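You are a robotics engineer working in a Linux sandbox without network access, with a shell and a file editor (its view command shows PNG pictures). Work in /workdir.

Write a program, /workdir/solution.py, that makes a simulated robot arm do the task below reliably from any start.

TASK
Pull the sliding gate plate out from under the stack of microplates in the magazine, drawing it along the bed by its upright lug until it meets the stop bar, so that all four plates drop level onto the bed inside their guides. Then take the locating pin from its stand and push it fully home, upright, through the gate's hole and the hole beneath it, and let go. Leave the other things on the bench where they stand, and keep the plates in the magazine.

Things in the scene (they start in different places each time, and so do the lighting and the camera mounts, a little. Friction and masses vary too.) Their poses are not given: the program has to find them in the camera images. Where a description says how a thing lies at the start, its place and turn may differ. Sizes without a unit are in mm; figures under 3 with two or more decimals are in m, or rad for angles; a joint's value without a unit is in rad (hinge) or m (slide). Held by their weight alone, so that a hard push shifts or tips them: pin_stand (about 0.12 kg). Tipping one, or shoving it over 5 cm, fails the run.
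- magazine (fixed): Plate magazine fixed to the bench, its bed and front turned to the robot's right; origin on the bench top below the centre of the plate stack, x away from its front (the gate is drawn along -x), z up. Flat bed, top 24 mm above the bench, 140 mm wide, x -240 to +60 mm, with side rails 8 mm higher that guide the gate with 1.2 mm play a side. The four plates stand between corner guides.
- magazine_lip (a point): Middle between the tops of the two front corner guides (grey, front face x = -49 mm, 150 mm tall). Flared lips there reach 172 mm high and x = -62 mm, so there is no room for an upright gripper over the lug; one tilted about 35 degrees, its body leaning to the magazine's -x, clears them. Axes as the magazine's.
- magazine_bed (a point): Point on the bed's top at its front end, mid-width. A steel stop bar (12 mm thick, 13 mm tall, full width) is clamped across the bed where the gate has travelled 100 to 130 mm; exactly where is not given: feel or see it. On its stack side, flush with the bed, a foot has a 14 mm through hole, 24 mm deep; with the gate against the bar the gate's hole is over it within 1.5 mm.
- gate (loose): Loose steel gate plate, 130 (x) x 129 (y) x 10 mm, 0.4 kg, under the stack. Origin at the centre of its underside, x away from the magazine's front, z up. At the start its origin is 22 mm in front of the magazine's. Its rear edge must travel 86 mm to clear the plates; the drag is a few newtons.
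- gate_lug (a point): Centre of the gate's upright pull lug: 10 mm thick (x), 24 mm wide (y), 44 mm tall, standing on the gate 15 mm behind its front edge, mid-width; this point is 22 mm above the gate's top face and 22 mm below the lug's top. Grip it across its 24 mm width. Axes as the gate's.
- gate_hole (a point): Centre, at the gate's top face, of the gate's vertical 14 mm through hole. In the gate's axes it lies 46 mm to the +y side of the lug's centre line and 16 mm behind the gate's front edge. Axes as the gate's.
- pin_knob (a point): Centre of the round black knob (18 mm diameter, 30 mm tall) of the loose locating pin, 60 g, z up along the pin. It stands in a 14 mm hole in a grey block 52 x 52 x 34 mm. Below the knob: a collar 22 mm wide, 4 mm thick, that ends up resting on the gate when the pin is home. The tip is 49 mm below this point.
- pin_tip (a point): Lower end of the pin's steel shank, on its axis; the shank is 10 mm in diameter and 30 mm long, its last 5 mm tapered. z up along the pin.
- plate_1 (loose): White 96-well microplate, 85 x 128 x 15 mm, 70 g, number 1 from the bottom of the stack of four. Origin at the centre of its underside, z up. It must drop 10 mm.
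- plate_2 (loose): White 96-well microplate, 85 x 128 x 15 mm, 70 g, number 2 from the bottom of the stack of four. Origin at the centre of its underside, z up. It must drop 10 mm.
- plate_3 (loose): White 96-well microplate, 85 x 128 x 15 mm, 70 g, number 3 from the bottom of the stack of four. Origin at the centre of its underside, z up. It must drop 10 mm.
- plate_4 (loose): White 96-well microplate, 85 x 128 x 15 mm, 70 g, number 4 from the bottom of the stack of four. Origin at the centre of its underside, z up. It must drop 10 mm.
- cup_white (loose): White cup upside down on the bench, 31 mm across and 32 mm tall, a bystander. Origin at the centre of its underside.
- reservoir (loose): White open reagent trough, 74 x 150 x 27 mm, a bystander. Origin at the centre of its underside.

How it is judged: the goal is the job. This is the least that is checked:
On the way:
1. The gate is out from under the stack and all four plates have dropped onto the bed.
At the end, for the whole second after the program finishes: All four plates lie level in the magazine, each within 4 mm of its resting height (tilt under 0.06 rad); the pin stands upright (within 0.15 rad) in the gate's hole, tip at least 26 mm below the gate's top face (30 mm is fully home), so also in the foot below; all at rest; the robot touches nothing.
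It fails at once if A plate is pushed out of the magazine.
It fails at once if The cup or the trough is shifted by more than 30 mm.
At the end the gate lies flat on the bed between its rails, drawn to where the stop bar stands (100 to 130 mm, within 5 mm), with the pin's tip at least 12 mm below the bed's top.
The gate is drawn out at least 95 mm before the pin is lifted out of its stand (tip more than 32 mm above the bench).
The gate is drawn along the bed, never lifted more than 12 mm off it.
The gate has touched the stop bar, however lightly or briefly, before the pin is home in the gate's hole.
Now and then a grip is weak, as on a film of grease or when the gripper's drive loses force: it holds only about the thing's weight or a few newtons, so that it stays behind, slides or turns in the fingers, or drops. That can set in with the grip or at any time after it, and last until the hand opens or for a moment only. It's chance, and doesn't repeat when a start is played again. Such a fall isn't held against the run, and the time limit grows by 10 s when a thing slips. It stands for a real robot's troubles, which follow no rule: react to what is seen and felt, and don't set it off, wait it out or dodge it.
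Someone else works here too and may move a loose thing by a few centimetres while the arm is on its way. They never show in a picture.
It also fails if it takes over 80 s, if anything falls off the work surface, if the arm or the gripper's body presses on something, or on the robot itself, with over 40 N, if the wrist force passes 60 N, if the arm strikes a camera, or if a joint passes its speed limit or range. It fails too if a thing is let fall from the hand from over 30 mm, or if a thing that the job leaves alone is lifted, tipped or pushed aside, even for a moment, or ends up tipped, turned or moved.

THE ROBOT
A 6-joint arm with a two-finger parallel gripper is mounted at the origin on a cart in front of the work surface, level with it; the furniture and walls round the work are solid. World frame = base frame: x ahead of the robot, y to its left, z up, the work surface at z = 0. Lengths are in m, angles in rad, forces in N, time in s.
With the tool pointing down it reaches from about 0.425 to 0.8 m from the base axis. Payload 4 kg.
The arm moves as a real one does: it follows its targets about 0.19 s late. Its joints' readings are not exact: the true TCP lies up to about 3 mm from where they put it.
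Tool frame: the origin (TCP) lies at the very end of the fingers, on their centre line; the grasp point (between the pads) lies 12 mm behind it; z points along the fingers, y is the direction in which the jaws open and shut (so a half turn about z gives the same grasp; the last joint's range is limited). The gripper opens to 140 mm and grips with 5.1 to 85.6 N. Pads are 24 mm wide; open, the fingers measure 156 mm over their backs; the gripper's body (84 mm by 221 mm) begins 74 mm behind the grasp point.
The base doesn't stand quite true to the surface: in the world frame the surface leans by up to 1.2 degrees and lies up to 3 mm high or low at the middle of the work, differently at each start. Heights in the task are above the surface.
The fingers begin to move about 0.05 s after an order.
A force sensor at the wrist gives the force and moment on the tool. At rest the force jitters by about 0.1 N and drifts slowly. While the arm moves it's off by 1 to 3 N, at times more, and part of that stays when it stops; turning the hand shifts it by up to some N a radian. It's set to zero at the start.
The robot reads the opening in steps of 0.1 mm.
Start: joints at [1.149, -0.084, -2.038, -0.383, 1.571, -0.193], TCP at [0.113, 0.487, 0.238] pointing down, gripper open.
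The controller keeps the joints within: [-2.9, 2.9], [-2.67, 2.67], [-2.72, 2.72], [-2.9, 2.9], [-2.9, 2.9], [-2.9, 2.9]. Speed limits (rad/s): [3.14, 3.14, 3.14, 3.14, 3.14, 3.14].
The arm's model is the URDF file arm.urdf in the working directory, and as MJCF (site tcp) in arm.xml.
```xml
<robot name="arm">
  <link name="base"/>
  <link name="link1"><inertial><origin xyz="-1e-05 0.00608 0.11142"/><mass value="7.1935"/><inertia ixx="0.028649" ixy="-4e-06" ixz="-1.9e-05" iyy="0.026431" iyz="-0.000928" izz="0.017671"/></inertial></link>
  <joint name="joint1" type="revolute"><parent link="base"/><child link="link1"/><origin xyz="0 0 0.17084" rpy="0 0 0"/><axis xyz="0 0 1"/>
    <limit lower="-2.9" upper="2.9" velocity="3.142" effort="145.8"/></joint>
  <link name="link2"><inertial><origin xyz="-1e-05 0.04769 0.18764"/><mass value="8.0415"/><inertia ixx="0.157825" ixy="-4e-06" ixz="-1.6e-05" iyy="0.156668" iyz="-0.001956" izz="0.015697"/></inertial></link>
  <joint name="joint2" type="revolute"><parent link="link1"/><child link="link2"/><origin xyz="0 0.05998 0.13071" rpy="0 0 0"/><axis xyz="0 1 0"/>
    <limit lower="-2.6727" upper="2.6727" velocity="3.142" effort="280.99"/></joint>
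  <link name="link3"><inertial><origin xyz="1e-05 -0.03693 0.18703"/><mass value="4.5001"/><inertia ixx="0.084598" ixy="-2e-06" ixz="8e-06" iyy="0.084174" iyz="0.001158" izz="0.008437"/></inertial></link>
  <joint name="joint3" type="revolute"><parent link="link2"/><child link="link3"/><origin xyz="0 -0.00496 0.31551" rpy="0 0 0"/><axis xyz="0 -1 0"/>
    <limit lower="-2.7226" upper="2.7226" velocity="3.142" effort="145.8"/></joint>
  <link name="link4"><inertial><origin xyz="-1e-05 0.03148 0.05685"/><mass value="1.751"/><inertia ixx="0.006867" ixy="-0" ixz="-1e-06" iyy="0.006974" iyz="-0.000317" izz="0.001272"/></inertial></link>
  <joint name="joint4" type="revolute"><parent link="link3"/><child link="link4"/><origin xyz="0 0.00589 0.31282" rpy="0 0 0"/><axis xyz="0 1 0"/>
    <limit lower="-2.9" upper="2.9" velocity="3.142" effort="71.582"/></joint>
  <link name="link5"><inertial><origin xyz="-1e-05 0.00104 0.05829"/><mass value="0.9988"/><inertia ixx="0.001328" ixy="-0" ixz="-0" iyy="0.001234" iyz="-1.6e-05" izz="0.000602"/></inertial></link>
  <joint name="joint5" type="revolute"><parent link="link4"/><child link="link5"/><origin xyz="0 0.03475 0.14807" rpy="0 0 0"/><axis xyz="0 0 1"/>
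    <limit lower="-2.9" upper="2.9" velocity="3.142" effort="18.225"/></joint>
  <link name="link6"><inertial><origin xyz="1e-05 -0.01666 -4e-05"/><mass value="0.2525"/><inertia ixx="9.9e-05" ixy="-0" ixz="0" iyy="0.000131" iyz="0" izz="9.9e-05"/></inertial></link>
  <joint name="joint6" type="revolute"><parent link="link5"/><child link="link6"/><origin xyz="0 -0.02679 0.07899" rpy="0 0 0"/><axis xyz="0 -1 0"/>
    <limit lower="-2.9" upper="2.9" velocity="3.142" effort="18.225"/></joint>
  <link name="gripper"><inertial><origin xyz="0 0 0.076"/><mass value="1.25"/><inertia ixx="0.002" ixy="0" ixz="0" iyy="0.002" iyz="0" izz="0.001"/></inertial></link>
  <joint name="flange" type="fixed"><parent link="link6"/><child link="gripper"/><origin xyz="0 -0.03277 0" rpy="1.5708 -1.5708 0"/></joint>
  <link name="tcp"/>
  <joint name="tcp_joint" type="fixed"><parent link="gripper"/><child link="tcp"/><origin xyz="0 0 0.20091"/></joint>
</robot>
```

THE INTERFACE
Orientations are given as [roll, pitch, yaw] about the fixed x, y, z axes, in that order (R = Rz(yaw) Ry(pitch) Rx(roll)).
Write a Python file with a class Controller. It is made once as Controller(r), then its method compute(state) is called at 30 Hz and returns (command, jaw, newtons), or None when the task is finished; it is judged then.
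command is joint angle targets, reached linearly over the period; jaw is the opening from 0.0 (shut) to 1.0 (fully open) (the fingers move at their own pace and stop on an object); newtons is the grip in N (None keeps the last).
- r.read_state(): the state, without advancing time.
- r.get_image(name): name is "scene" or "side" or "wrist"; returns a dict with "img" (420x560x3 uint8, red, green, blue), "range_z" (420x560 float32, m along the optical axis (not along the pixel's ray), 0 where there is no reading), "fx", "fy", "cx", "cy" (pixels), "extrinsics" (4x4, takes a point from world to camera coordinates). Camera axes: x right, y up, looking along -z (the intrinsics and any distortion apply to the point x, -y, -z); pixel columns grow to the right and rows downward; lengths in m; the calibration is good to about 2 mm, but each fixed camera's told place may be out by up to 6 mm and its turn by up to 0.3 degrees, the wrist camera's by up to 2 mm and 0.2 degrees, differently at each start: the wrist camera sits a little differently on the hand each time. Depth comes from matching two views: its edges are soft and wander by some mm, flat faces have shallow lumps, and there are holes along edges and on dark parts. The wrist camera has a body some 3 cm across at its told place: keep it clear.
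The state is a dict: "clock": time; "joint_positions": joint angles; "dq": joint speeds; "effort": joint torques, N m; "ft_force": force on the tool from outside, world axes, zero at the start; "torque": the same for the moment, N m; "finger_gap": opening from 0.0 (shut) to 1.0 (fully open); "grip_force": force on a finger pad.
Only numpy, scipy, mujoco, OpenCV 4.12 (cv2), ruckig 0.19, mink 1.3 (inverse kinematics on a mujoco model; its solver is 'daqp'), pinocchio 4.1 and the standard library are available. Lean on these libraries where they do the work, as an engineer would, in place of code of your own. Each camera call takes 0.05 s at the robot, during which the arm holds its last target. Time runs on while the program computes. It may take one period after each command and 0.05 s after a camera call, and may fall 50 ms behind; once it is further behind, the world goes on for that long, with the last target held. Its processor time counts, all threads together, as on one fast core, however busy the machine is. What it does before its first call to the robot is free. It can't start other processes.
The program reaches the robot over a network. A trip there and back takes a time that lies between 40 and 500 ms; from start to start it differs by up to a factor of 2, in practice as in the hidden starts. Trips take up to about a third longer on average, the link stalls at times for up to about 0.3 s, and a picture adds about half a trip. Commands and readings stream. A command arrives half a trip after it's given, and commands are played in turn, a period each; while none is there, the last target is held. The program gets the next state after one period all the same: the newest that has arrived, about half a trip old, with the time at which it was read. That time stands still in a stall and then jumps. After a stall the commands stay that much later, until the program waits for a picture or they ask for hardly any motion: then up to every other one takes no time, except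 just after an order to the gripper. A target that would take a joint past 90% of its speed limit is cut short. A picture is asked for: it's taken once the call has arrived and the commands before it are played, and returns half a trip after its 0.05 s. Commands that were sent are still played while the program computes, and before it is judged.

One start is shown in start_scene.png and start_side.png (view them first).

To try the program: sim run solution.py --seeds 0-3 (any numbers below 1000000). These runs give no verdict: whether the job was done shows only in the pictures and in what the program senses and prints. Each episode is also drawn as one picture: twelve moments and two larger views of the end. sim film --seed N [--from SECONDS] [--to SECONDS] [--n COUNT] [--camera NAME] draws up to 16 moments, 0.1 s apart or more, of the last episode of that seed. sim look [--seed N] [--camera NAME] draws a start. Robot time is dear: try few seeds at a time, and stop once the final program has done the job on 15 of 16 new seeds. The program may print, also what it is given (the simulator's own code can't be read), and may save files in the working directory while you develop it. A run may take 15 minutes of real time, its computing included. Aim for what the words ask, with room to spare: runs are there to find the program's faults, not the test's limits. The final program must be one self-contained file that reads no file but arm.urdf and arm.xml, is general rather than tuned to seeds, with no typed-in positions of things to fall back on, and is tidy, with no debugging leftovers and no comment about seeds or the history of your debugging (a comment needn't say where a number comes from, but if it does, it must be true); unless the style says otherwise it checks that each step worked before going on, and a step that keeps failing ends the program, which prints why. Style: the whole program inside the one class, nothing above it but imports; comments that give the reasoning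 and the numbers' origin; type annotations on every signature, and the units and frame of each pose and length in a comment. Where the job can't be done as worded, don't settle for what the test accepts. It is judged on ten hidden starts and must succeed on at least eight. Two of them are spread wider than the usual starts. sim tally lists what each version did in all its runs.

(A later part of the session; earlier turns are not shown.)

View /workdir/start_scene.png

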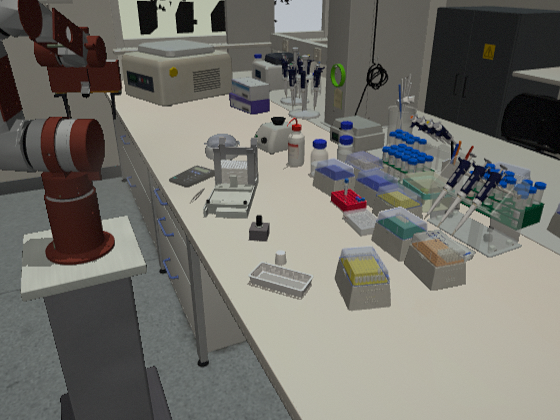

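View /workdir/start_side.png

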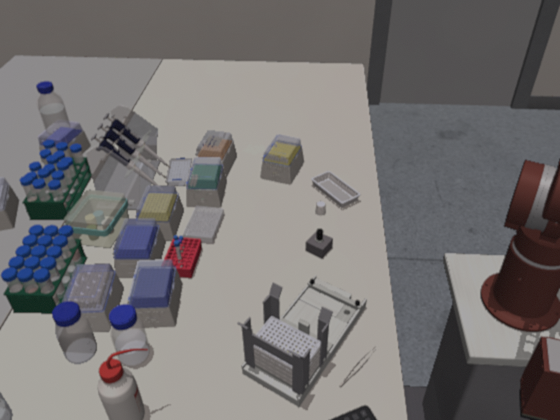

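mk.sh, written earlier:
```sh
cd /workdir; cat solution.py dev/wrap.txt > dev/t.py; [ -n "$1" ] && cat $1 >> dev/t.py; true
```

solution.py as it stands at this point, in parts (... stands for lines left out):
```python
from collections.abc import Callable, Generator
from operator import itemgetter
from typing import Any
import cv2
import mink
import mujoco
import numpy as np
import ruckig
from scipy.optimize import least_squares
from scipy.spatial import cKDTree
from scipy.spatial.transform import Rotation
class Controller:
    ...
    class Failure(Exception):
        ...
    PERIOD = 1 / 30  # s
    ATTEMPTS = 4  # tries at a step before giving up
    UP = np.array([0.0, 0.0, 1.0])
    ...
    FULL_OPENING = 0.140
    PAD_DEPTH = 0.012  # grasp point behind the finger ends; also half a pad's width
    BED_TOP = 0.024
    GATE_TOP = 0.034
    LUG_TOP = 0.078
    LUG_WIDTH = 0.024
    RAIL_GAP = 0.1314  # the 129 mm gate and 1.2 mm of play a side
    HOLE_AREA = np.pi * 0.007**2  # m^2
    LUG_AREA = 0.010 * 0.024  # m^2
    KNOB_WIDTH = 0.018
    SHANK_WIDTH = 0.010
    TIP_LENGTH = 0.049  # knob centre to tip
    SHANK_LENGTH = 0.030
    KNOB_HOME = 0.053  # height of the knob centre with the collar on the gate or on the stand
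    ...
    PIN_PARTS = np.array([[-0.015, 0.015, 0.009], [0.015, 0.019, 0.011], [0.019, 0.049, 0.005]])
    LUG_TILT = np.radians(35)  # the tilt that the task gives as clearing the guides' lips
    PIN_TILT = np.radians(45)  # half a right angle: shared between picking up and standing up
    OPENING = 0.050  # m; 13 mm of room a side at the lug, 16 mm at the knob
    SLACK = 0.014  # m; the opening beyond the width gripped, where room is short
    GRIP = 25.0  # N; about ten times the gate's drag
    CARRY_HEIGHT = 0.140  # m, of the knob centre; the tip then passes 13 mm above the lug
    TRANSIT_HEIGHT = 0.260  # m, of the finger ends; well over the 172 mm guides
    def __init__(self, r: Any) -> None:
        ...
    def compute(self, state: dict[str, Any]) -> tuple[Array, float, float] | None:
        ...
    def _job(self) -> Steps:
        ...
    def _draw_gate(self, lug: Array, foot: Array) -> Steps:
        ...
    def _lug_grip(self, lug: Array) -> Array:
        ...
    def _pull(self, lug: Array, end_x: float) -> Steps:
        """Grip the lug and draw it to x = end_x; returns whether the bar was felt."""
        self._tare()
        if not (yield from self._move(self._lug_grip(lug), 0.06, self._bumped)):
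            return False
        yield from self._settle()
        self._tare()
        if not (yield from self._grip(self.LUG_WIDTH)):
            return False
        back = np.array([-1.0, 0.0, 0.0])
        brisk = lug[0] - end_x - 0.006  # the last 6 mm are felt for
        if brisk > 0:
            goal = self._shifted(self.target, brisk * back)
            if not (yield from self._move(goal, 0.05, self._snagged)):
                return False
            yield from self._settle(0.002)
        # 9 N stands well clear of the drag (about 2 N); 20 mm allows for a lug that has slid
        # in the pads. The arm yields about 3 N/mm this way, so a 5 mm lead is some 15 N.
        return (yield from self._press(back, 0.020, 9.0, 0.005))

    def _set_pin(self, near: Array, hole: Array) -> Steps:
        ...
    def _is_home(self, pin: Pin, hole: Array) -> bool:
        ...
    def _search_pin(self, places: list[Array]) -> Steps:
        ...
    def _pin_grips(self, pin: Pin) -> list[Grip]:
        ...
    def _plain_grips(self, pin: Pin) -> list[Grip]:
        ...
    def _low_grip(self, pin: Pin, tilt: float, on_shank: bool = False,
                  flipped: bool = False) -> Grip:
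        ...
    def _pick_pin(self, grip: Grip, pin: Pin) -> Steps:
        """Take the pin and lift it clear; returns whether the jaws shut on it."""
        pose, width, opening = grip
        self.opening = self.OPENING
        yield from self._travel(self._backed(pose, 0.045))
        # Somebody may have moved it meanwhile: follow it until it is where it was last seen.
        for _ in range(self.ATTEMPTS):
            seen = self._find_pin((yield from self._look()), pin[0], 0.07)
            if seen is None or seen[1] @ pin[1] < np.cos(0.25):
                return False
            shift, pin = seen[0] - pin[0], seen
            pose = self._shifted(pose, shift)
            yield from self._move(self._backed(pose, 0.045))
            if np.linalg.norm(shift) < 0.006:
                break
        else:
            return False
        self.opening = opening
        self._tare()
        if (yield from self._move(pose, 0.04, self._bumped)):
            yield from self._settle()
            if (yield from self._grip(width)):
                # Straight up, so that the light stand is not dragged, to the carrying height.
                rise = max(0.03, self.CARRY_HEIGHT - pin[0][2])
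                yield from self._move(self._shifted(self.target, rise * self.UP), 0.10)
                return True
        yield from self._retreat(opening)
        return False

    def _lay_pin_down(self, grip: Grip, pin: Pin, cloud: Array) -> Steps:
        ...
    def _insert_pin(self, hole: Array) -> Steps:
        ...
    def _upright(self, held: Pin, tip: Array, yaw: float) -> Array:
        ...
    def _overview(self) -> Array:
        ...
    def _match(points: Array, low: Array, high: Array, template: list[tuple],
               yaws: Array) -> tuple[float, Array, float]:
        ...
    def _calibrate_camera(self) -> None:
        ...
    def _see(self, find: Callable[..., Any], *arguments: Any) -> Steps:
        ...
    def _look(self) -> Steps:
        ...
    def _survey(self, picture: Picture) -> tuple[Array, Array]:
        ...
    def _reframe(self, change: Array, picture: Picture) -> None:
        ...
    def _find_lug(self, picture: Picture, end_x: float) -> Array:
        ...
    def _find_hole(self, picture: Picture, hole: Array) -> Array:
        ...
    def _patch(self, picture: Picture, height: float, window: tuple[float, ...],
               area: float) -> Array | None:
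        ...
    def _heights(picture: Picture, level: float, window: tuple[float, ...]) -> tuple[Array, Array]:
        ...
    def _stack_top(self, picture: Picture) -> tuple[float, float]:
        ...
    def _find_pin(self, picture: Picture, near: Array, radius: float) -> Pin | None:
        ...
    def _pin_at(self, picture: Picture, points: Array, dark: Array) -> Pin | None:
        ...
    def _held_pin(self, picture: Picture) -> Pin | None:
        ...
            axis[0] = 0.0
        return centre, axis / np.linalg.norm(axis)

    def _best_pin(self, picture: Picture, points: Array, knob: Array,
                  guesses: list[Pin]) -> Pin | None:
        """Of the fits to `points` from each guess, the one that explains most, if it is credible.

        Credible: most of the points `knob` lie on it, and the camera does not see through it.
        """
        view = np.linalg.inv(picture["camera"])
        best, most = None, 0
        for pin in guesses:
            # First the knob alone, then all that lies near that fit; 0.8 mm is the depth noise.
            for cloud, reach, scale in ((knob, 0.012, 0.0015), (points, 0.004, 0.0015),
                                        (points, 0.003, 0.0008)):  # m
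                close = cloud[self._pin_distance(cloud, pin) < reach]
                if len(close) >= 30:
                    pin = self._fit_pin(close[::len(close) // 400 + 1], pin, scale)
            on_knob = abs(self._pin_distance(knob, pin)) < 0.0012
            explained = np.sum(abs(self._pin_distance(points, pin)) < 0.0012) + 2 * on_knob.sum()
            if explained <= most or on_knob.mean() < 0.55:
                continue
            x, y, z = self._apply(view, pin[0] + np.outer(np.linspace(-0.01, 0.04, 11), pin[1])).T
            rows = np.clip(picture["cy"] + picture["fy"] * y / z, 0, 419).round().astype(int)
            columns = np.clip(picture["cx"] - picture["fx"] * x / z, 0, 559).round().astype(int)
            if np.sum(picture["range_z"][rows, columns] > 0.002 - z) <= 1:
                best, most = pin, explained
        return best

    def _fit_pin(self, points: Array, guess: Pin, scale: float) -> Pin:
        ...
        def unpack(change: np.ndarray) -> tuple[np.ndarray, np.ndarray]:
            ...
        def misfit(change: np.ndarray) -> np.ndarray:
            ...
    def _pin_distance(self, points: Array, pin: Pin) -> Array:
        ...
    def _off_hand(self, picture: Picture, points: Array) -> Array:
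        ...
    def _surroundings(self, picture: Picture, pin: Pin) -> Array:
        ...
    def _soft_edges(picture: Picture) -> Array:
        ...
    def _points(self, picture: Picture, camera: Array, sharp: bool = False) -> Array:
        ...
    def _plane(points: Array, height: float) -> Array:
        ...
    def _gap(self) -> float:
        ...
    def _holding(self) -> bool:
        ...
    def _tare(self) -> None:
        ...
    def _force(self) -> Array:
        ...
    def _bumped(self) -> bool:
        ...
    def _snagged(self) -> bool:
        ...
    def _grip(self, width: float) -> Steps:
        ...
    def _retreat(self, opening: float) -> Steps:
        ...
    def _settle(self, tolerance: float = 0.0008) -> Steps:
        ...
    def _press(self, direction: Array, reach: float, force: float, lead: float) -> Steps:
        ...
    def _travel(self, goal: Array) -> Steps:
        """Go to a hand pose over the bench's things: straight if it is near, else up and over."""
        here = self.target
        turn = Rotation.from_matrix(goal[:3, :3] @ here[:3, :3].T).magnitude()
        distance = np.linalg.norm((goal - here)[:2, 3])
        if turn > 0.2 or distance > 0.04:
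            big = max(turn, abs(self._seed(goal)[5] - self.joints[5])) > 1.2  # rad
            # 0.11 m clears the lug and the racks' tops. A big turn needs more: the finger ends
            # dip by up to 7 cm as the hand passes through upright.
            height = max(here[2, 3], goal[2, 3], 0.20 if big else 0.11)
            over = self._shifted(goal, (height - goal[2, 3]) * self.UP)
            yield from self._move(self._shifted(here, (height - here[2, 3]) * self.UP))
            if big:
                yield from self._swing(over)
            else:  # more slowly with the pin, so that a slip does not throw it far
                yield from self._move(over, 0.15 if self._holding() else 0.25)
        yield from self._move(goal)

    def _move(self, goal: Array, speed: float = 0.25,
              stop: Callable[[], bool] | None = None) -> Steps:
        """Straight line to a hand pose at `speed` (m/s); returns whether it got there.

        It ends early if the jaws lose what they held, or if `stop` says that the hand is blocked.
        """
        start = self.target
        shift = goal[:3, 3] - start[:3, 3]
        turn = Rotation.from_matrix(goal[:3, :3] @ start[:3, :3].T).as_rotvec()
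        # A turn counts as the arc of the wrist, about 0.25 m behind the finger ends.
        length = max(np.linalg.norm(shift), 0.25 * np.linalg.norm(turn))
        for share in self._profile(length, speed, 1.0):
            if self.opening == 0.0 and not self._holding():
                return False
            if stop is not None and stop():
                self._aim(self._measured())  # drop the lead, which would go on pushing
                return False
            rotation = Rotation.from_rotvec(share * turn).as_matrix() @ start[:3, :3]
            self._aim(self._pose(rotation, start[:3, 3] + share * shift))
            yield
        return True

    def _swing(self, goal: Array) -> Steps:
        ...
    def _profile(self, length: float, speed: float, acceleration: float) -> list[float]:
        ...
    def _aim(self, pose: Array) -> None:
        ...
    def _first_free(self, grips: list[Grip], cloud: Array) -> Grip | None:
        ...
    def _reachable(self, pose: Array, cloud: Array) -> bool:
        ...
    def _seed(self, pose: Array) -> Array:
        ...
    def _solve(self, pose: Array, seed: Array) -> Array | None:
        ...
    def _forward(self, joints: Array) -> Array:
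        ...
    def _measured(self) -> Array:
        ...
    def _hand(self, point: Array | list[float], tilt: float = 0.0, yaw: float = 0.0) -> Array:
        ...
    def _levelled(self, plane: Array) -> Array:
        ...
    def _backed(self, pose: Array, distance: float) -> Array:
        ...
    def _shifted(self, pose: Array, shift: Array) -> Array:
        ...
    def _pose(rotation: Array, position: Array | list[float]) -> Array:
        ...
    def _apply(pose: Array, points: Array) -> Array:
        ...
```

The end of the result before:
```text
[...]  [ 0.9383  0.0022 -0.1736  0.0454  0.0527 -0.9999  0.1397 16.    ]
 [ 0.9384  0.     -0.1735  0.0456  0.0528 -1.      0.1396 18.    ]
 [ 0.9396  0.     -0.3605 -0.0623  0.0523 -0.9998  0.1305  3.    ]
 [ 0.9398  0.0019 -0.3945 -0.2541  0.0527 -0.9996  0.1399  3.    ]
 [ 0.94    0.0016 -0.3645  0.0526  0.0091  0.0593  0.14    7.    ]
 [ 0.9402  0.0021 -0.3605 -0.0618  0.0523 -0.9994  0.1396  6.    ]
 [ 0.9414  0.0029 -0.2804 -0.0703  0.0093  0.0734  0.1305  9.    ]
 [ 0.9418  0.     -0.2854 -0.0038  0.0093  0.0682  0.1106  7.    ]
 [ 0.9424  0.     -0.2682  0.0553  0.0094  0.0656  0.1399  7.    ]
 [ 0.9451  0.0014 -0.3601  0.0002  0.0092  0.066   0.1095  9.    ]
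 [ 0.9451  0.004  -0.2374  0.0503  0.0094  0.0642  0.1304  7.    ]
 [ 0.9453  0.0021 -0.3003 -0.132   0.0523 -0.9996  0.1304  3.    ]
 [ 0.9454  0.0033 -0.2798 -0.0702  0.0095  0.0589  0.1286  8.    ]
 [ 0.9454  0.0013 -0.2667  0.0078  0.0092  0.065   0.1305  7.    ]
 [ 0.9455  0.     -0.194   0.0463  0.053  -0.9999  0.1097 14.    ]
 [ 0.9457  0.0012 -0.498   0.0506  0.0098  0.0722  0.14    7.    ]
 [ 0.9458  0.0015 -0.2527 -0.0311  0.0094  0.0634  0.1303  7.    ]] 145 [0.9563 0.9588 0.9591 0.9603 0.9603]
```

```bash
cd /workdir; python3 - <<'E'
s=open('solution.py').read()
def rep(a,b):
    global s
    assert s.count(a)==1,(s.count(a),a); s=s.replace(a,b)
i=s.index("            on_knob = abs");j=s.index("                continue\n",i)
s=s[:i]+'''            off = self._pin_distance(knob, pin)
            on_knob = abs(off) < 0.0012
            explained = np.sum(abs(self._pin_distance(points, pin)) < 0.0012) + 2 * on_knob.sum()
            # A real knob has about 90% of its points on the shape and hardly any outside it.
            if explained <= most or on_knob.mean() < 0.76 or np.mean(off > 0.002) > 0.07:
'''+s[j:]
rep("Credible: most of the points","Credible: nearly all of the points")
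open('solution.py','w').write(s)
E
sh dev/mk.sh; sim run dev/t.py --seeds 12-19 | grep -v -e _find_lug -e _grip -e drawn -e printed
```

```text
seed 12: ran (36.39 s, 0.75 s of it while the program computed)
  peaks (forces smoothed over 0.04 s; joint_speed as a share of its limit): {'wrist_N': 14.56, 'joint_speed': 0.44}
    4.4 _survey [-186.5   45.5   23.6] [-68.8   0.2  77.8] (0.03)
    6.1 _stack_top 89.7 3.4 (0.01)
    12.0 _press True [-182.5    0.5   47.2] gap 23.8 shift 0.7
    14.3 _stack_top 79.8 1.0 (0.01)
    17.4 _find_pin [-434.9 -304.7   52.9] [  -3.2   37.6 -999.3] (0.12)
    18.5 _find_pin [-435.1 -304.5   53. ] [    3.9    -4.7 -1000. ] (0.11)
    22.5 _held_pin [-0.   0.  -9.8] [   0.    0. 1000.] (0.06)
    26.3 _held_pin [ 0.  -0.  -9.9] [   0.   -0. 1000.] (0.07)
    26.3 _find_hole [-186.2   46.3   33.9] (0.00)
    27.6 _held_pin [  0.1   0.  -10. ] [   0.   -0. 1000.] (0.07)
    33.1 _press True [-185.8   45.3   42.8] gap 17.3 shift 0.7
    35.0 _find_pin [-186.    45.5   52.7] [  24.1   13.5 -999.6] (0.14)
    Done: the plates are down and the pin is home.
    data/r_1799222718315.pkl
seed 13: ran (34.63 s, 0.7 s of it while the program computed)
  peaks (forces smoothed over 0.04 s; joint_speed as a share of its limit): {'wrist_N': 19.64, 'joint_speed': 0.33}
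    4.3 _survey [-194.9   45.6   23.6] [-68.9  -0.1  77.8] (0.02)
    6.0 _stack_top 89.4 2.6 (0.01)
    12.2 _press True [-191.     1.1   47.5] gap 23.8 shift -0.5
    14.6 _stack_top 79.8 2.2 (0.01)
    16.8 _find_pin [-292.8 -135.7   52.7] [  11.5    1.  -999.9] (0.12)
    18.0 _find_pin [-292.7 -135.4   52.6] [   8.7   20.8 -999.7] (0.12)
    22.1 _held_pin [ 0.3 -0.  -9.8] [   0.    0. 1000.] (0.07)
    24.7 _held_pin [  0.3  -0.  -10. ] [   0.    0. 1000.] (0.07)
    24.7 _find_hole [-195.    46.9   34. ] (0.00)
    26.0 _held_pin [ 0.3 -0.  -9.8] [   0.    0. 1000.] (0.06)
    31.3 _press True [-194.9   45.8   43. ] gap 17.3 shift -0.5
    33.2 _find_pin [-195.1   46.9   53. ] [  10.     6.7 -999.9] (0.12)
    Done: the plates are down and the pin is home.
    data/r_1799222720802.pkl
seed 14: ran (36.53 s, 0.76 s of it while the program computed)
  peaks (forces smoothed over 0.04 s; joint_speed as a share of its limit): {'wrist_N': 12.35, 'joint_speed': 0.33}
    4.8 _survey [-184.4   45.8   23.7] [-75.4   0.1  77.9] (0.02)
    6.4 _stack_top 89.5 1.3 (0.01)
    12.4 _press True [-1.796e+02  1.000e-01  4.700e+01] gap 23.8 shift 0.1
    14.7 _stack_top 79.6 5.1 (0.01)
    17.6 _find_pin [-452.5  -48.2   52.8] [-6.0e-01 -1.7e+00 -1.0e+03] (0.15)
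    18.7 _find_pin [-452.7  -48.3   52.8] [ -11.   -10.8 -999.9] (0.14)
    23.0 _held_pin [ 0.3 -0.  -9.9] [   0.   -0. 1000.] (0.06)
    25.9 _held_pin [ 0.4 -0.  -9.9] [   0.   -0. 1000.] (0.07)
    25.9 _find_hole [-184.3   46.1   33.9] (0.00)
    27.3 _held_pin [ 0.4 -0.  -9.9] [   0.   -0. 1000.] (0.07)
    33.1 _press True [-184.9   44.9   42.9] gap 17.3 shift 0.1
    35.1 _find_pin [-184.8   46.    52.8] [  11.   -13.8 -999.8] (0.14)
    Done: the plates are down and the pin is home.
    data/r_1799222720133.pkl
seed 15: ran (34.77 s, 0.75 s of it while the program computed)
  peaks (forces smoothed over 0.04 s; joint_speed as a share of its limit): {'wrist_N': 16.56, 'joint_speed': 0.42}
    4.3 _survey [-182.2   45.2   23.7] [-70.5   0.3  77.7] (0.02)
    6.0 _stack_top 89.6 4.9 (0.01)
    12.1 _press True [-177.7    0.6   47.6] gap 23.8 shift 2.4
    14.4 _stack_top 79.5 2.4 (0.01)
    16.9 _find_pin [-363.  -147.6   52.2] [  33.8  -10.  -999.4] (0.13)
    18.1 _find_pin [-363.1 -147.7   52.3] [ 7.000e-01 -1.380e+01 -9.999e+02] (0.12)
    22.0 _held_pin [ 0.3 -0.  -9.6] [   0.   -0. 1000.] (0.06)
    24.9 _held_pin [ 0.1 -0.  -9.6] [   0.   -0. 1000.] (0.06)
    24.9 _find_hole [-181.3   46.9   33.7] (0.00)
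    26.2 _held_pin [ 0.2 -0.  -9.6] [   0.    0. 1000.] (0.06)
    31.3 _press True [-180.9   46.    42.9] gap 17.3 shift 2.4
    33.3 _find_pin [-181.1   46.4   52.7] [  17.3    5.2 -999.8] (0.14)
    Done: the plates are down and the pin is home.
    data/r_1799222719340.pkl
seed 16: ran (36.23 s, 0.68 s of it while the program computed)
  peaks (forces smoothed over 0.04 s; joint_speed as a share of its limit): {'wrist_N': 16.67, 'joint_speed': 0.32}
    4.4 _survey [-185.5   45.9   23.7] [-76.3  -0.1  77.7] (0.03)
    6.1 _stack_top 88.9 0.9 (0.01)
    12.4 _press True [-1.88e+02  1.00e-01  4.63e+01] gap 23.7 shift 0.9
    14.7 _stack_top 79.0 5.7 (0.01)
    17.8 _find_pin [-510.8  -41.1   52. ] [  18.5   -6.7 -999.8] (0.13)
    19.0 _find_pin [-510.5  -41.    51.9] [  14.4   -9.7 -999.8] (0.11)
    23.1 _held_pin [ 0.3  0.  -9.7] [   0.   -0. 1000.] (0.07)
    26.4 _held_pin [ 0.1  0.  -9.7] [   0.    0. 1000.] (0.06)
    26.4 _find_hole [-185.5   45.9   33.9] (0.00)
    27.7 _held_pin [ 0.1  0.  -9.7] [   0.    0. 1000.] (0.07)
    32.9 _press True [-185.3   44.7   42.9] gap 17.3 shift 0.9
    34.8 _find_pin [-185.7   45.4   52.8] [  12.3   10.1 -999.9] (0.13)
    Done: the plates are down and the pin is home.
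    data/r_1799222775406.pkl
seed 17: ran (33.89 s, 0.72 s of it while the program computed)
  peaks (forces smoothed over 0.04 s; joint_speed as a share of its limit): {'wrist_N': 16.52, 'joint_speed': 0.32}
    4.4 _survey [-193.5   45.4   23.7] [-71.1   0.6  77.7] (0.03)
    6.1 _stack_top 90.1 3.8 (0.01)
    12.0 _press True [-189.1    1.1   48.1] gap 23.8 shift 0.9
    14.3 _stack_top 80.3 1.2 (0.01)
    16.9 _find_pin [-422.    93.2   52.6] [  22.9  -12.7 -999.7] (0.11)
    17.9 _find_pin [-422.    93.    52.7] [   7.6   17.8 -999.8] (0.14)
    22.0 _held_pin [ 0.1 -0.  -9.6] [   0.   -0. 1000.] (0.06)
    24.4 _held_pin [-0.1 -0.  -9.7] [   0.    0. 1000.] (0.06)
    24.4 _find_hole [-193.1   46.7   34. ] (0.00)
    25.7 _held_pin [-0.1 -0.  -9.7] [   0.   -0. 1000.] (0.07)
    30.6 _press True [-192.9   45.6   43.2] gap 17.3 shift 0.9
    32.5 _find_pin [-193.2   46.3   53. ] [  18.7   -1.1 -999.8] (0.11)
    Done: the plates are down and the pin is home.
    data/r_1799222764678.pkl
seed 18: ran (33.56 s, 0.71 s of it while the program computed)
  peaks (forces smoothed over 0.04 s; joint_speed as a share of its limit): {'wrist_N': 16.1, 'joint_speed': 0.44}
    4.5 _survey [-170.4   45.5   23.6] [-71.8  -0.   77.6] (0.02)
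    6.1 _stack_top 88.2 2.3 (0.01)
    11.6 _press True [-166.6    0.9   46. ] gap 23.8 shift 0.3
    14.0 _stack_top 78.5 0.7 (0.01)
    16.5 _find_pin [-361.2  -59.2   52.4] [ 8.1e+00 -9.0e-01 -1.0e+03] (0.13)
    17.5 _find_pin [-361.4  -59.    52.4] [    8.6     4.8 -1000. ] (0.11)
    21.6 _held_pin [ 0.2  0.  -9.4] [   0.   -0. 1000.] (0.06)
    23.9 _held_pin [ 0.1  0.  -9.4] [   0.    0. 1000.] (0.07)
    23.9 _find_hole [-170.5   46.8   33.8] (0.00)
    25.2 _held_pin [ 0.   0.  -9.4] [   0.   -0. 1000.] (0.07)
    30.1 _press True [-170.1   45.9   42.7] gap 17.3 shift 0.3
    32.1 _find_pin [-169.9   46.8   52.5] [  -5.6  -29.7 -999.5] (0.12)
    Done: the plates are down and the pin is home.
    data/r_1799222765565.pkl
seed 19: ran (37.07 s, 0.68 s of it while the program computed)
  peaks (forces smoothed over 0.04 s; joint_speed as a share of its limit): {'wrist_N': 16.07, 'joint_speed': 0.51}
    4.5 _survey [-189.7   45.9   23.7] [-70.6   0.2  77.8] (0.02)
    6.0 _stack_top 89.4 4.3 (0.00)
    11.8 _press True [-185.     1.2   47.8] gap 23.8 shift 1.7
    14.3 _stack_top 79.6 0.7 (0.01)
    17.7 _find_pin [-534.7 -246.9   53.5] [-2.0e-01 -9.1e+00 -1.0e+03] (0.13)
    18.8 _find_pin [-534.7 -247.1   53.5] [  -7.   -15.2 -999.9] (0.13)
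    22.9 _held_pin [-0.   0.  -9.9] [   0.    0. 1000.] (0.07)
    27.0 _held_pin [-0.1  0.  -9.9] [   0.    0. 1000.] (0.06)
    27.0 _find_hole [-189.6   47.2   34. ] (0.00)
    28.4 _held_pin [-0.1  0.  -9.9] [   0.   -0. 1000.] (0.06)
    33.6 _press True [-188.9   46.3   43.1] gap 17.3 shift 1.7
    35.6 _find_pin [-189.2   47.    52.9] [  12.8   17.4 -999.8] (0.12)
    Done: the plates are down and the pin is home.
    data/r_1799222769539.pkl
8 run
```

```bash
cd /workdir; python3 - <<'E'
s=open('solution.py').read()
def rep(a,b):
    global s
    assert s.count(a)==1,(s.count(a),a); s=s.replace(a,b)
rep('''            yield from self._settle()
            if (yield from self._grip(width)):
''','''            # A last look: shutting on a pin that has just been moved would drag its stand.
            seen = self._find_pin((yield from self._look()), pin[0], 0.05)
            moved = seen is not None and np.linalg.norm(seen[0] - pin[0]) > 0.006
            if not moved and (yield from self._grip(width)):
''')
rep('''            # 0.11 m clears the lug and the racks' tops. A big turn needs more: the finger ends
            # dip by up to 7 cm as the hand passes through upright.
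            height = max(here[2, 3], goal[2, 3], 0.20 if big else 0.11)
''','''            # 0.11 m clears the lug. A big turn needs more: the finger ends dip by up to 7 cm as
            # the hand passes through upright. A held pin hangs 4 cm below them.
            height = max(here[2, 3], goal[2, 3], 0.20 if big else 0.11,
                         self._tallest(here[:2, 3], goal[:2, 3]) + 0.055)
''')
rep('''    def _move(self, goal''','''    def _tallest(self, start: Array, end: Array) -> float:
        """Height of the tallest thing within 8 cm, the open fingers' reach, of an xy path."""
        near = cKDTree(np.linspace(start, end, 20)).query(self.obstacles[:, :2])[0] < 0.08
        heights = np.sort(self.obstacles[near, 2])
        return float(heights[-20]) if len(heights) >= 20 else 0.0  # the top few may be strays

    def _move(self, goal''')
open('solution.py','w').write(s)
E
awk 'length>100{print FILENAME": "FNR}' solution.py; cat solution.py
```

```text
from collections.abc import Callable, Generator
from operator import itemgetter
from typing import Any

import cv2
import mink
import mujoco
import numpy as np
import ruckig
from scipy.optimize import least_squares
from scipy.spatial import cKDTree
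from scipy.spatial.transform import Rotation


class Controller:
    """Draws the gate from under the plate stack and locks it with the locating pin.

    The job is one generator that yields once per control period.

    Units are m, rad, N and s. Unless a comment says otherwise, every point and every 4x4 pose
    is in the magazine frame: origin on the bench under the stack, the gate is drawn along -x,
    z is the height above the bench. Working in it takes the bench's lean out of every step.
    A hand pose is the tool frame (origin at the finger ends, z along the fingers, y across the
    jaws, the camera on the +x side). A pin pose is (knob centre, unit axis towards the tip).
    """

    Array = np.ndarray
    Pin = tuple[np.ndarray, np.ndarray]
    Grip = tuple[np.ndarray, float, float]  # hand pose, width gripped, opening on the way in
    Picture = dict[str, Any]
    Steps = Generator[None, None, Any]

    class Failure(Exception):
        """A step that cannot be done; it ends the program."""

    PERIOD = 1 / 30  # s
    ATTEMPTS = 4  # tries at a step before giving up
    UP = np.array([0.0, 0.0, 1.0])

    # Sizes from the task description, m.
    FULL_OPENING = 0.140
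    PAD_DEPTH = 0.012  # grasp point behind the finger ends; also half a pad's width
    BED_TOP = 0.024
    GATE_TOP = 0.034
    LUG_TOP = 0.078
    LUG_WIDTH = 0.024
    RAIL_GAP = 0.1314  # the 129 mm gate and 1.2 mm of play a side
    HOLE_AREA = np.pi * 0.007**2  # m^2
    LUG_AREA = 0.010 * 0.024  # m^2
    KNOB_WIDTH = 0.018
    SHANK_WIDTH = 0.010
    TIP_LENGTH = 0.049  # knob centre to tip
    SHANK_LENGTH = 0.030
    KNOB_HOME = 0.053  # height of the knob centre with the collar on the gate or on the stand
    # Knob, collar and shank as (start, end, radius), along the axis from the knob centre.
    PIN_PARTS = np.array([[-0.015, 0.015, 0.009], [0.015, 0.019, 0.011], [0.019, 0.049, 0.005]])

    LUG_TILT = np.radians(35)  # the tilt that the task gives as clearing the guides' lips
    PIN_TILT = np.radians(45)  # half a right angle: shared between picking up and standing up
    OPENING = 0.050  # m; 13 mm of room a side at the lug, 16 mm at the knob
    SLACK = 0.014  # m; the opening beyond the width gripped, where room is short
    GRIP = 25.0  # N; about ten times the gate's drag
    CARRY_HEIGHT = 0.140  # m, of the knob centre; the tip then passes 13 mm above the lug
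    TRANSIT_HEIGHT = 0.260  # m, of the finger ends; well over the 172 mm guides

    def __init__(self, r: Any) -> None:
        self.model = mujoco.MjModel.from_xml_path("arm.xml")
        self.kinematics = mink.Configuration(self.model)
        self.tcp_task = mink.FrameTask("tcp", "site", 1.0, 0.3, lm_damping=0.1)
        self.limits = [mink.ConfigurationLimit(self.model)]
        self.robot = r
        self.state = r.read_state()
        self.home_joints = np.array(self.state["joint_positions"])  # rad
        self.joints = self.home_joints.copy()  # commanded, rad
        self.opening = self.FULL_OPENING  # commanded, m
        self.width = 0.0  # of what the jaws were last shut on, m
        self.magazine = np.eye(4)  # the magazine's pose in the world, once it is found
        self.target = self._forward(self.joints)  # commanded hand pose
        self.force_zero = np.zeros(3)  # N, world axes
        self.camera_mount = np.eye(4)  # the wrist camera's told pose, tool frame
        self.camera_shift = 0.0  # m along tool y, from its told place to its true one
        self.obstacles = np.zeros((0, 3))  # what the fixed cameras saw standing on the bench
        self.bench = np.zeros((0, 3))  # where they saw bare bench
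        self.last_held = np.zeros(3)  # where the fingers last had something between them
        self.steps = self._job()

    def compute(self, state: dict[str, Any]) -> tuple[Array, float, float] | None:
        """Advance the job by one period; returns (joint targets in rad, jaw 0..1, grip in N)."""
        self.state = state
        try:
            next(self.steps)
        except StopIteration:
            print("Done: the plates are down and the pin is home.")
            return None
        except self.Failure as failure:
            print(f"Stopped: {failure}.")
            return None
        if self._holding():
            self.last_held = self._measured()[:3, 3]
        return self.joints.copy(), self.opening / self.FULL_OPENING, self.GRIP

    # ---------------------------------------------------------------- the job

    def _job(self) -> Steps:
        """Find the things, draw the gate, set the pin."""
        self._calibrate_camera()
        stand = self._overview()
        # From here the wrist camera sees the bed from the stop bar to the lug, between the jaws.
        yield from self._swing(self._hand([-0.17, 0.0, self.TRANSIT_HEIGHT]))
        yield from self._move(self._hand([-0.17, 0.0, 0.135]))
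        stand = self._apply(self.magazine, stand)  # in the world while the frame is refined
        (foot, lug), _ = yield from self._see(self._survey)
        stand = self._apply(np.linalg.inv(self.magazine), stand)
        yield from self._draw_gate(lug, foot)
        yield from self._set_pin(stand, np.array([foot[0], foot[1], self.GATE_TOP]))

    def _draw_gate(self, lug: Array, foot: Array) -> Steps:
        """Draw the gate to the bar. lug: centre of the lug's top; foot: centre of its hole."""
        end_x = foot[0] - 0.001  # the lug's x at the bar: it stands 1 mm ahead of the gate's hole
        stack_top = None
        self.opening = self.OPENING
        for _ in range(self.ATTEMPTS):
            # Look from 50 mm back along the fingers, in the attitude of the grip itself, so that
            # the errors of the joint readings are the same in the picture and at the lug.
            yield from self._move(self._backed(self._lug_grip(lug), 0.05))
            lug, picture = yield from self._see(self._find_lug, end_x)
            if stack_top is None:
                stack_top, _ = self._stack_top(picture)
            felt_bar = yield from self._pull(lug, end_x)
            yield from self._retreat(self.OPENING)
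            # From here both the lug and the top of the stack are in view.
            yield from self._move(self._hand([self.target[0, 3] + 0.03, 0, 0.14], self.LUG_TILT))
            lug, picture = yield from self._see(self._find_lug, end_x)
            if felt_bar and lug[0] < end_x + 0.0045:  # 1.5 mm between the holes, 3 mm for the arm
                break
            print(f"The gate is not yet against the bar ({1e3 * (lug[0] - end_x):.0f} mm to go).")
        else:
            raise self.Failure("the gate could not be drawn to the stop bar")
        height, tilt = self._stack_top(picture)
        if abs(stack_top - height - 0.010) > 0.004 or tilt > 0.05:
            raise self.Failure(f"the plates did not drop level (down by "
                               f"{1e3 * (stack_top - height):.1f} mm, tilt {tilt:.3f} rad)")

    def _lug_grip(self, lug: Array) -> Array:
        """Hand pose with the pads 20 mm below the lug's top `lug`, 8 mm clear of the gate."""
        return self._backed(self._hand(lug - 0.020 * self.UP, self.LUG_TILT), -self.PAD_DEPTH)

    def _pull(self, lug: Array, end_x: float) -> Steps:
        """Grip the lug and draw it to x = end_x; returns whether the bar was felt."""
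        self._tare()
        if not (yield from self._move(self._lug_grip(lug), 0.06, self._bumped)):
            return False
        yield from self._settle()
        self._tare()
        if not (yield from self._grip(self.LUG_WIDTH)):
            return False
        back = np.array([-1.0, 0.0, 0.0])
        brisk = lug[0] - end_x - 0.006  # the last 6 mm are felt for
        if brisk > 0:
            goal = self._shifted(self.target, brisk * back)
            if not (yield from self._move(goal, 0.05, self._snagged)):
                return False
            yield from self._settle(0.002)
        # 9 N stands well clear of the drag (about 2 N); 20 mm allows for a lug that has slid
        # in the pads. The arm yields about 3 N/mm this way, so a 5 mm lead is some 15 N.
        return (yield from self._press(back, 0.020, 9.0, 0.005))

    def _set_pin(self, near: Array, hole: Array) -> Steps:
        """Fetch the pin from around `near` and leave it home in `hole`, the gate's hole."""
        stand = near
        for attempt in range(self.ATTEMPTS + 2):  # a fallen pin can take two turns
            pin, picture = yield from self._search_pin([near, hole, stand])
            near = pin[0]
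            if self._is_home(pin, hole):
                return
            if attempt > self.ATTEMPTS:
                break
            cloud = self._surroundings(picture, pin)
            grip = self._first_free(self._pin_grips(pin), cloud)
            awkward = grip is None
            if awkward:
                grip = self._first_free(self._plain_grips(pin), cloud)
            if grip is None:
                raise self.Failure("there is no room to grip the pin where it lies")
            if not (yield from self._pick_pin(grip, pin)):
                print("The pin did not come with the hand.")
                continue
            if awkward:
                yield from self._lay_pin_down(grip, pin, cloud)
            else:
                yield from self._insert_pin(hole)
                yield from self._retreat(self.KNOB_WIDTH + self.SLACK)  # no wider: the lug is near
            near = self.last_held
        raise self.Failure("the pin could not be set")

    def _is_home(self, pin: Pin, hole: Array) -> bool:
        """Whether the pin stands in the hole, to 3 mm in height and 0.12 rad."""
        centre, axis = pin
        return bool(np.linalg.norm((centre - hole)[:2]) < 0.007
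                    and centre[2] < self.KNOB_HOME + 0.003 and axis[2] < -np.cos(0.12))

    def _search_pin(self, places: list[Array]) -> Steps:
        """Look for the pin at the first place, then from higher up over all of them.

        Returns its pose and the wrist picture that shows it.
        """
        # The hand keeps its present side towards the stack, which saves half a turn.
        yaws = np.radians([0, -35, 35]) + (0.0 if self.target[0, 0] > 0 else np.pi)
        # From 0.11 m the camera sees the knob's side, which gives its slant; from 0.26 m, widely.
        for place, height, radius in [(places[0], 0.11, 0.12)] + [(p, 0.26, 0.30) for p in places]:
            view = self._first_free([(self._hand([*place[:2], height], 0.0, yaw), 0.0,
                                      self.FULL_OPENING) for yaw in yaws], self.obstacles)
            if view is None:
                continue
            self.opening = self.FULL_OPENING
            yield from self._travel(view[0])
            picture = yield from self._look()
            pin = self._find_pin(picture, place, radius)
            if pin is not None:
                return pin, picture
        raise self.Failure("the pin is nowhere to be seen")

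    def _pin_grips(self, pin: Pin) -> list[Grip]:
        """Grips on the knob from which the pin can be stood in the hole, best first."""
        centre, axis = pin
        slant = np.arccos(-axis[2])
        if slant < 0.25:  # standing: any yaw will do, and 2 mm high keeps off the collar
            point = centre - (self.PAD_DEPTH - 0.002) * self.UP
            return [(self._hand(point, 0.0, yaw), self.KNOB_WIDTH, opening)
                    for opening in (self.OPENING, self.KNOB_WIDTH + self.SLACK)
                    for yaw in np.radians([0, -30, 30, -60, 60, -90, 90])]
        # Fallen: lean over the knob's end, so that the hand is at most 45 degrees off the pin.
        return [self._low_grip(pin, max(0.0, slant - self.PIN_TILT))]

    def _plain_grips(self, pin: Pin) -> list[Grip]:
        """Any grips across a fallen pin, best first; they serve to move it, not to insert it."""
        return [self._low_grip(pin, tilt, on_shank, flipped)
                for tilt in np.radians([0, 20, -20, 40, -40])
                for on_shank in (False, True) for flipped in (False, True)]

    def _low_grip(self, pin: Pin, tilt: float, on_shank: bool = False,
                  flipped: bool = False) -> Grip:
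        """Grip across a fallen pin, the camera on the tip's side unless `flipped`.

        The pads reach 6 mm below the axis, 3 mm short of what the 9 mm radius knob lies on,
        and sit 3 mm off the middle of the knob or the shank so that they miss the collar.
        """
        centre, axis = pin
        along, width = (0.037, self.SHANK_WIDTH) if on_shank else (-0.003, self.KNOB_WIDTH)
        point = centre + along * axis
        point[2] = min(point[2], centre[2] + 0.002) - 0.006
        pose = self._hand(point, tilt, np.arctan2(axis[1], axis[0]) + np.pi * flipped)
        if abs(tilt) > 0.1:  # then it is a corner of the pads that reaches lowest
            pose = self._shifted(pose, np.sign(tilt) * self.PAD_DEPTH * pose[:3, 0])
        return pose, width, width + self.SLACK

    def _pick_pin(self, grip: Grip, pin: Pin) -> Steps:
        """Take the pin and lift it clear; returns whether the jaws shut on it."""
        pose, width, opening = grip
        self.opening = self.OPENING
        yield from self._travel(self._backed(pose, 0.045))
        # Somebody may have moved it meanwhile: follow it until it is where it was last seen.
        for _ in range(self.ATTEMPTS):
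            seen = self._find_pin((yield from self._look()), pin[0], 0.07)
            if seen is None or seen[1] @ pin[1] < np.cos(0.25):
                return False
            shift, pin = seen[0] - pin[0], seen
            pose = self._shifted(pose, shift)
            yield from self._move(self._backed(pose, 0.045))
            if np.linalg.norm(shift) < 0.006:
                break
        else:
            return False
        self.opening = opening
        self._tare()
        if (yield from self._move(pose, 0.04, self._bumped)):
            # A last look: shutting on a pin that has just been moved would drag its stand.
            seen = self._find_pin((yield from self._look()), pin[0], 0.05)
            moved = seen is not None and np.linalg.norm(seen[0] - pin[0]) > 0.006
            if not moved and (yield from self._grip(width)):
                # Straight up, so that the light stand is not dragged, to the carrying height.
                rise = max(0.03, self.CARRY_HEIGHT - pin[0][2])
                yield from self._move(self._shifted(self.target, rise * self.UP), 0.10)
                return True
        yield from self._retreat(opening)
        return False

    def _lay_pin_down(self, grip: Grip, pin: Pin, cloud: Array) -> Steps:
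        """Lay the pin, picked up from pose `pin`, on free bench where a tilted hand can reach."""
< truncated lines 290-697 >
... 0][::5]
        points = points[(points[:, 2] > 0.005) & (self._pin_distance(points, pin) > 0.005)]
        # Close by, the fresh wrist picture replaces the fixed cameras' older and rougher ones.
        far = np.linalg.norm(self.obstacles[:, :2] - pin[0][:2], axis=1) > 0.06
        return np.vstack([points, self.obstacles[far]])

    @staticmethod
    def _soft_edges(picture: Picture) -> Array:
        """Mask of the pixels whose points hang in the air along a depth edge."""
        depth = np.where(picture["range_z"] > 0, picture["range_z"], np.float32(np.nan))
        return np.hypot(*np.gradient(depth)) > 5 * depth / picture["fx"]  # steeper than 79 degrees

    def _points(self, picture: Picture, camera: Array, sharp: bool = False) -> Array:
        """Each pixel's point in the frame that `camera` is posed in.

        It is NaN where there is no reading and, if `sharp`, along soft edges.
        """
        depth = np.where(picture["range_z"] > 0, picture["range_z"], np.float32(np.nan))
        if sharp:
            depth[self._soft_edges(picture)] = np.nan
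        rows, columns = np.indices(depth.shape)
        rays = np.dstack([(columns - picture["cx"]) / picture["fx"],
                          (picture["cy"] - rows) / picture["fy"], -np.ones(depth.shape)])
        return (rays * depth[..., None]) @ camera[:3, :3].T + camera[:3, 3]

    @staticmethod
    def _plane(points: Array, height: float) -> Array:
        """(a, b, c) of the main plane z = a x + b y + c near `height`, in the points' frame."""
        points = points[np.isfinite(points[:, 2])]
        points = points[::len(points) // 10000 + 1]
        terms = np.column_stack([points[:, :2], np.ones(len(points))])
        plane = np.array([0.0, 0.0, height])
        for tolerance in (0.020, 0.012, 0.007, 0.004, 0.004):
            on = abs(points[:, 2] - terms @ plane) < tolerance
            plane = np.linalg.lstsq(terms[on], points[on, 2], rcond=None)[0]
        return plane

    # ---------------------------------------------------------------- feeling

    def _gap(self) -> float:
        """Measured opening, m."""
        return self.state["finger_gap"] * self.FULL_OPENING

    def _holding(self) -> bool:
        """Whether the jaws are shut on something of the expected width, to 5 mm."""
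        return self.opening == 0.0 and abs(self._gap() - self.width) < 0.005

    def _tare(self) -> None:
        """Take the present force as zero: the sensor drifts and shifts as the hand turns."""
        self.force_zero = np.array(self.state["ft_force"])

    def _force(self) -> Array:
        """Force on the hand since the last tare, N, magazine axes."""
        return (self.state["ft_force"] - self.force_zero) @ self.magazine[:3, :3]

    def _bumped(self) -> bool:
        """Whether the hand has run into something; moving alone reads up to 3 N or so."""
        return bool(np.linalg.norm(self._force()) > 8.0)

    def _snagged(self) -> bool:
        """Whether the gate resists far beyond its drag of a few newtons."""
        return bool(np.linalg.norm(self._force()) > 20.0)

    # ---------------------------------------------------------------- moving

    def _grip(self, width: float) -> Steps:
        """Shut the jaws; returns whether they stopped on something `width` (m) wide."""
        self.opening, self.width = 0.0, width
        gaps = [self._gap()]
        for _ in range(60):
            yield
            gaps.append(self._gap())
            if gaps[-1] < gaps[0] - 0.005 and len(gaps) > 6 and np.ptp(gaps[-6:]) < 0.0003:
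                if self.state["grip_force"] > 0.5 or gaps[-1] < 0.002:
                    break
        return self._holding()

    def _retreat(self, opening: float) -> Steps:
        """Open the jaws to `opening` (m), then back off along the fingers to above the lug."""
        self.opening = opening
        for _ in range(45):
            yield
            if self._gap() > opening - 0.003:
                break
        rise = max(0.0, self.LUG_TOP + 0.015 - self.target[2, 3])
        goal = self._backed(self.target, rise / -self.target[2, 2])
        if self._solve(goal, self.joints) is None:  # too near the robot's base: straight up
            goal = self._shifted(self.target, rise * self.UP)
        yield from self._move(goal)

    def _settle(self, tolerance: float = 0.0008) -> Steps:
        """Wait, 1.2 s at most, until the lagging arm is within `tolerance` (m) of its target."""
        for _ in range(36):
            if np.linalg.norm(self._measured()[:3, 3] - self.target[:3, 3]) < tolerance:
                return
            yield

    def _press(self, direction: Array, reach: float, force: float, lead: float) -> Steps:
        """Creep up to `reach` (m) along `direction`; returns whether `force` (N) opposed it.

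        The target runs at most `lead` (m) ahead of the measured hand, so the arm's own give
        bounds the force however late the readings are. Sideways the hand yields to what it feels.
        """
        start, sent, aside = self.target.copy(), 0.0, np.zeros(3)
        while self._holding() and sent < reach + 2 * lead:
            felt = self._force()
            gone = (self._measured()[:3, 3] - start[:3, 3]) @ direction
            if -felt @ direction > force:
                # Take the strain off, so that nothing springs when the jaws open.
                self._aim(self._shifted(start, gone * direction + aside))
                for _ in range(10):
                    yield
                return True
            if gone > reach:
                break
            # 12 mm/s when free; 1 mm/s when held back, so that even a soft contact is felt.
            sent += self.PERIOD * (0.012 if sent < gone + lead else 0.001)
            sideways = felt - (felt @ direction) * direction
            if np.linalg.norm(sideways) > 1.5:  # N; above the sensor's error at this speed
                aside += self.PERIOD * 0.00025 * sideways  # m/s per N; slow beside the arm's lag
            self._aim(self._shifted(start, sent * direction + aside))
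            yield
        return False

    def _travel(self, goal: Array) -> Steps:
        """Go to a hand pose over the bench's things: straight if it is near, else up and over."""
        here = self.target
        turn = Rotation.from_matrix(goal[:3, :3] @ here[:3, :3].T).magnitude()
        distance = np.linalg.norm((goal - here)[:2, 3])
        if turn > 0.2 or distance > 0.04:
            big = max(turn, abs(self._seed(goal)[5] - self.joints[5])) > 1.2  # rad
            # 0.11 m clears the lug. A big turn needs more: the finger ends dip by up to 7 cm as
            # the hand passes through upright. A held pin hangs 4 cm below them.
            height = max(here[2, 3], goal[2, 3], 0.20 if big else 0.11,
                         self._tallest(here[:2, 3], goal[:2, 3]) + 0.055)
            over = self._shifted(goal, (height - goal[2, 3]) * self.UP)
            yield from self._move(self._shifted(here, (height - here[2, 3]) * self.UP))
            if big:
                yield from self._swing(over)
            else:  # more slowly with the pin, so that a slip does not throw it far
                yield from self._move(over, 0.15 if self._holding() else 0.25)
        yield from self._move(goal)

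    def _tallest(self, start: Array, end: Array) -> float:
        """Height of the tallest thing within 8 cm, the open fingers' reach, of an xy path."""
        near = cKDTree(np.linspace(start, end, 20)).query(self.obstacles[:, :2])[0] < 0.08
        heights = np.sort(self.obstacles[near, 2])
        return float(heights[-20]) if len(heights) >= 20 else 0.0  # the top few may be strays

    def _move(self, goal: Array, speed: float = 0.25,
              stop: Callable[[], bool] | None = None) -> Steps:
        """Straight line to a hand pose at `speed` (m/s); returns whether it got there.

        It ends early if the jaws lose what they held, or if `stop` says that the hand is blocked.
        """
        start = self.target
        shift = goal[:3, 3] - start[:3, 3]
        turn = Rotation.from_matrix(goal[:3, :3] @ start[:3, :3].T).as_rotvec()
        # A turn counts as the arc of the wrist, about 0.25 m behind the finger ends.
        length = max(np.linalg.norm(shift), 0.25 * np.linalg.norm(turn))
        for share in self._profile(length, speed, 1.0):
            if self.opening == 0.0 and not self._holding():
                return False
            if stop is not None and stop():
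                self._aim(self._measured())  # drop the lead, which would go on pushing
                return False
            rotation = Rotation.from_rotvec(share * turn).as_matrix() @ start[:3, :3]
            self._aim(self._pose(rotation, start[:3, 3] + share * shift))
            yield
        return True

    def _swing(self, goal: Array) -> Steps:
        """Go to a hand pose in joint space, which keeps a big turn within the wrist's range."""
        start, end = self.joints, self._solve(goal, self._seed(goal))
        if end is None:
            raise self.Failure("a place the hand must go to is out of reach")
        # 1 rad/s at the arm's joints and 2 rad/s at the last, of the 3.14 rad/s allowed.
        for share in self._profile(np.max(abs(end - start) / [1, 1, 1, 1, 1, 2]), 1.0, 2.5):
            self.joints = start + share * (end - start)
            yield
        self.target = goal

    def _profile(self, length: float, speed: float, acceleration: float) -> list[float]:
        """The share of a smooth rest-to-rest move of `length` that is done after each period."""
        if length < 1e-4:
            return []
        request, path = ruckig.InputParameter(1), ruckig.Trajectory(1)
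        request.target_position = [length]
        request.max_velocity, request.max_acceleration = [speed], [acceleration]
        request.max_jerk = [8 * acceleration]
        ruckig.Ruckig(1).calculate(request, path)
        times = np.arange(self.PERIOD, path.duration, self.PERIOD)
        return [path.at_time(time)[0][0] / length for time in times] + [1.0]

    def _aim(self, pose: Array) -> None:
        """Command a hand pose close to the present one."""
        joints = self._solve(pose, self.joints)
        if joints is None:
            raise self.Failure("the hand's path leaves the arm's reach")
        self.joints, self.target = joints, pose

    # ---------------------------------------------------------------- kinematics

    def _first_free(self, grips: list[Grip], cloud: Array) -> Grip | None:
        """The first grip that can be reached and approached without touching `cloud`."""
        for grip in grips:
            pose, _, opening = grip
            x, y, z = self._apply(np.linalg.inv(pose), cloud).T  # tool frame
            fingers = (abs(x) < 0.014) & (abs(y) < opening / 2 + 0.012) & (z > -0.09) & (z < 0.001)
            if (fingers.sum() < 6 and self._reachable(pose, cloud)
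                    and self._reachable(self._backed(pose, 0.045), cloud)):
                return grip
        return None

    def _reachable(self, pose: Array, cloud: Array) -> bool:
        """Whether the arm can take a hand pose with body, camera and wrist clear of `cloud`."""
        x, y, z = self._apply(np.linalg.inv(pose), cloud).T  # tool frame; 5 mm margins
        body = (abs(x) < 0.047) & (abs(y) < 0.116) & (z > -0.26) & (z < -0.081)
        camera = (x > 0) & (x < 0.09) & (abs(y) < 0.04) & (z > -0.21) & (z < -0.155)
        if np.sum(body | camera) > 10 or self._solve(pose, self._seed(pose)) is None:
            return False
        for link in ("link4", "link5"):
            joint = self._apply(np.linalg.inv(self.magazine), self.kinematics.data.body(link).xpos)
            if joint[2] < 0.11 or np.sum(np.linalg.norm(cloud - joint, axis=1) < 0.08) > 10:
                return False
        return True

    def _seed(self, pose: Array) -> Array:
        """Joint angles (rad) to solve from: the starting posture, turned towards a hand pose."""
        world = self.magazine @ pose
        joints = self.home_joints.copy()
        joints[0] = np.arctan2(world[1, 3], world[0, 3])
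        yaw = np.arctan2(world[0, 1], -world[1, 1])  # of tool x, read off the level jaw axis
        joints[5] = np.clip((joints[0] - yaw + np.pi) % (2 * np.pi) - np.pi, -2.8, 2.8)
        return joints

    def _solve(self, pose: Array, seed: Array) -> Array | None:
        """Joint angles (rad) for a hand pose, starting from `seed`; None if out of reach."""
        self.kinematics.update(seed)
        self.tcp_task.set_target(mink.SE3.from_matrix(self.magazine @ pose))
        for _ in range(30):
            step = mink.solve_ik(self.kinematics, [self.tcp_task], 1.0, "daqp", limits=self.limits)
            self.kinematics.integrate_inplace(step, 1.0)
            if np.linalg.norm(self.tcp_task.compute_error(self.kinematics)) < 3e-5:
                joints = self.kinematics.q.copy()
                within = np.all(abs(joints) < self.model.jnt_range[:, 1] - 0.02)
                return joints if within else None
        return None

    def _forward(self, joints: Array) -> Array:
        """Hand pose at the given joint angles (rad)."""
        self.kinematics.update(np.asarray(joints))
        world = self.kinematics.get_transform_frame_to_world("tcp", "site").as_matrix()
        return np.linalg.inv(self.magazine) @ world

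    def _measured(self) -> Array:
        """Hand pose by the latest joint readings."""
        return self._forward(self.state["joint_positions"])

    def _hand(self, point: Array | list[float], tilt: float = 0.0, yaw: float = 0.0) -> Array:
        """Hand pose at `point`, camera side towards `yaw`, leaning away from it by `tilt` (rad)."""
        return self._pose(Rotation.from_euler("xyz", [np.pi, -tilt, yaw]).as_matrix(), point)

    def _levelled(self, plane: Array) -> Array:
        """Pose whose xy plane is z = a x + b y + c, for a slight lean, in that plane's frame."""
        lean = Rotation.from_rotvec([plane[1], -plane[0], 0.0])
        return self._pose(lean.as_matrix(), plane[2] * self.UP)

    def _backed(self, pose: Array, distance: float) -> Array:
        """The hand pose drawn back along its fingers by `distance` (m)."""
        return self._shifted(pose, -distance * pose[:3, 2])

    def _shifted(self, pose: Array, shift: Array) -> Array:
        """The pose moved by `shift` (m, in the frame the pose is given in)."""
        return self._pose(pose[:3, :3], pose[:3, 3] + shift)

    @staticmethod
    def _pose(rotation: Array, position: Array | list[float]) -> Array:
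        """4x4 pose from a rotation matrix and a position (m)."""
        pose = np.eye(4)
        pose[:3, :3], pose[:3, 3] = rotation, position
        return pose

    @staticmethod
    def _apply(pose: Array, points: Array) -> Array:
        """Points (m) taken from the pose's own frame into the frame it is given in."""
        return points @ pose[:3, :3].T + pose[:3, 3]
```

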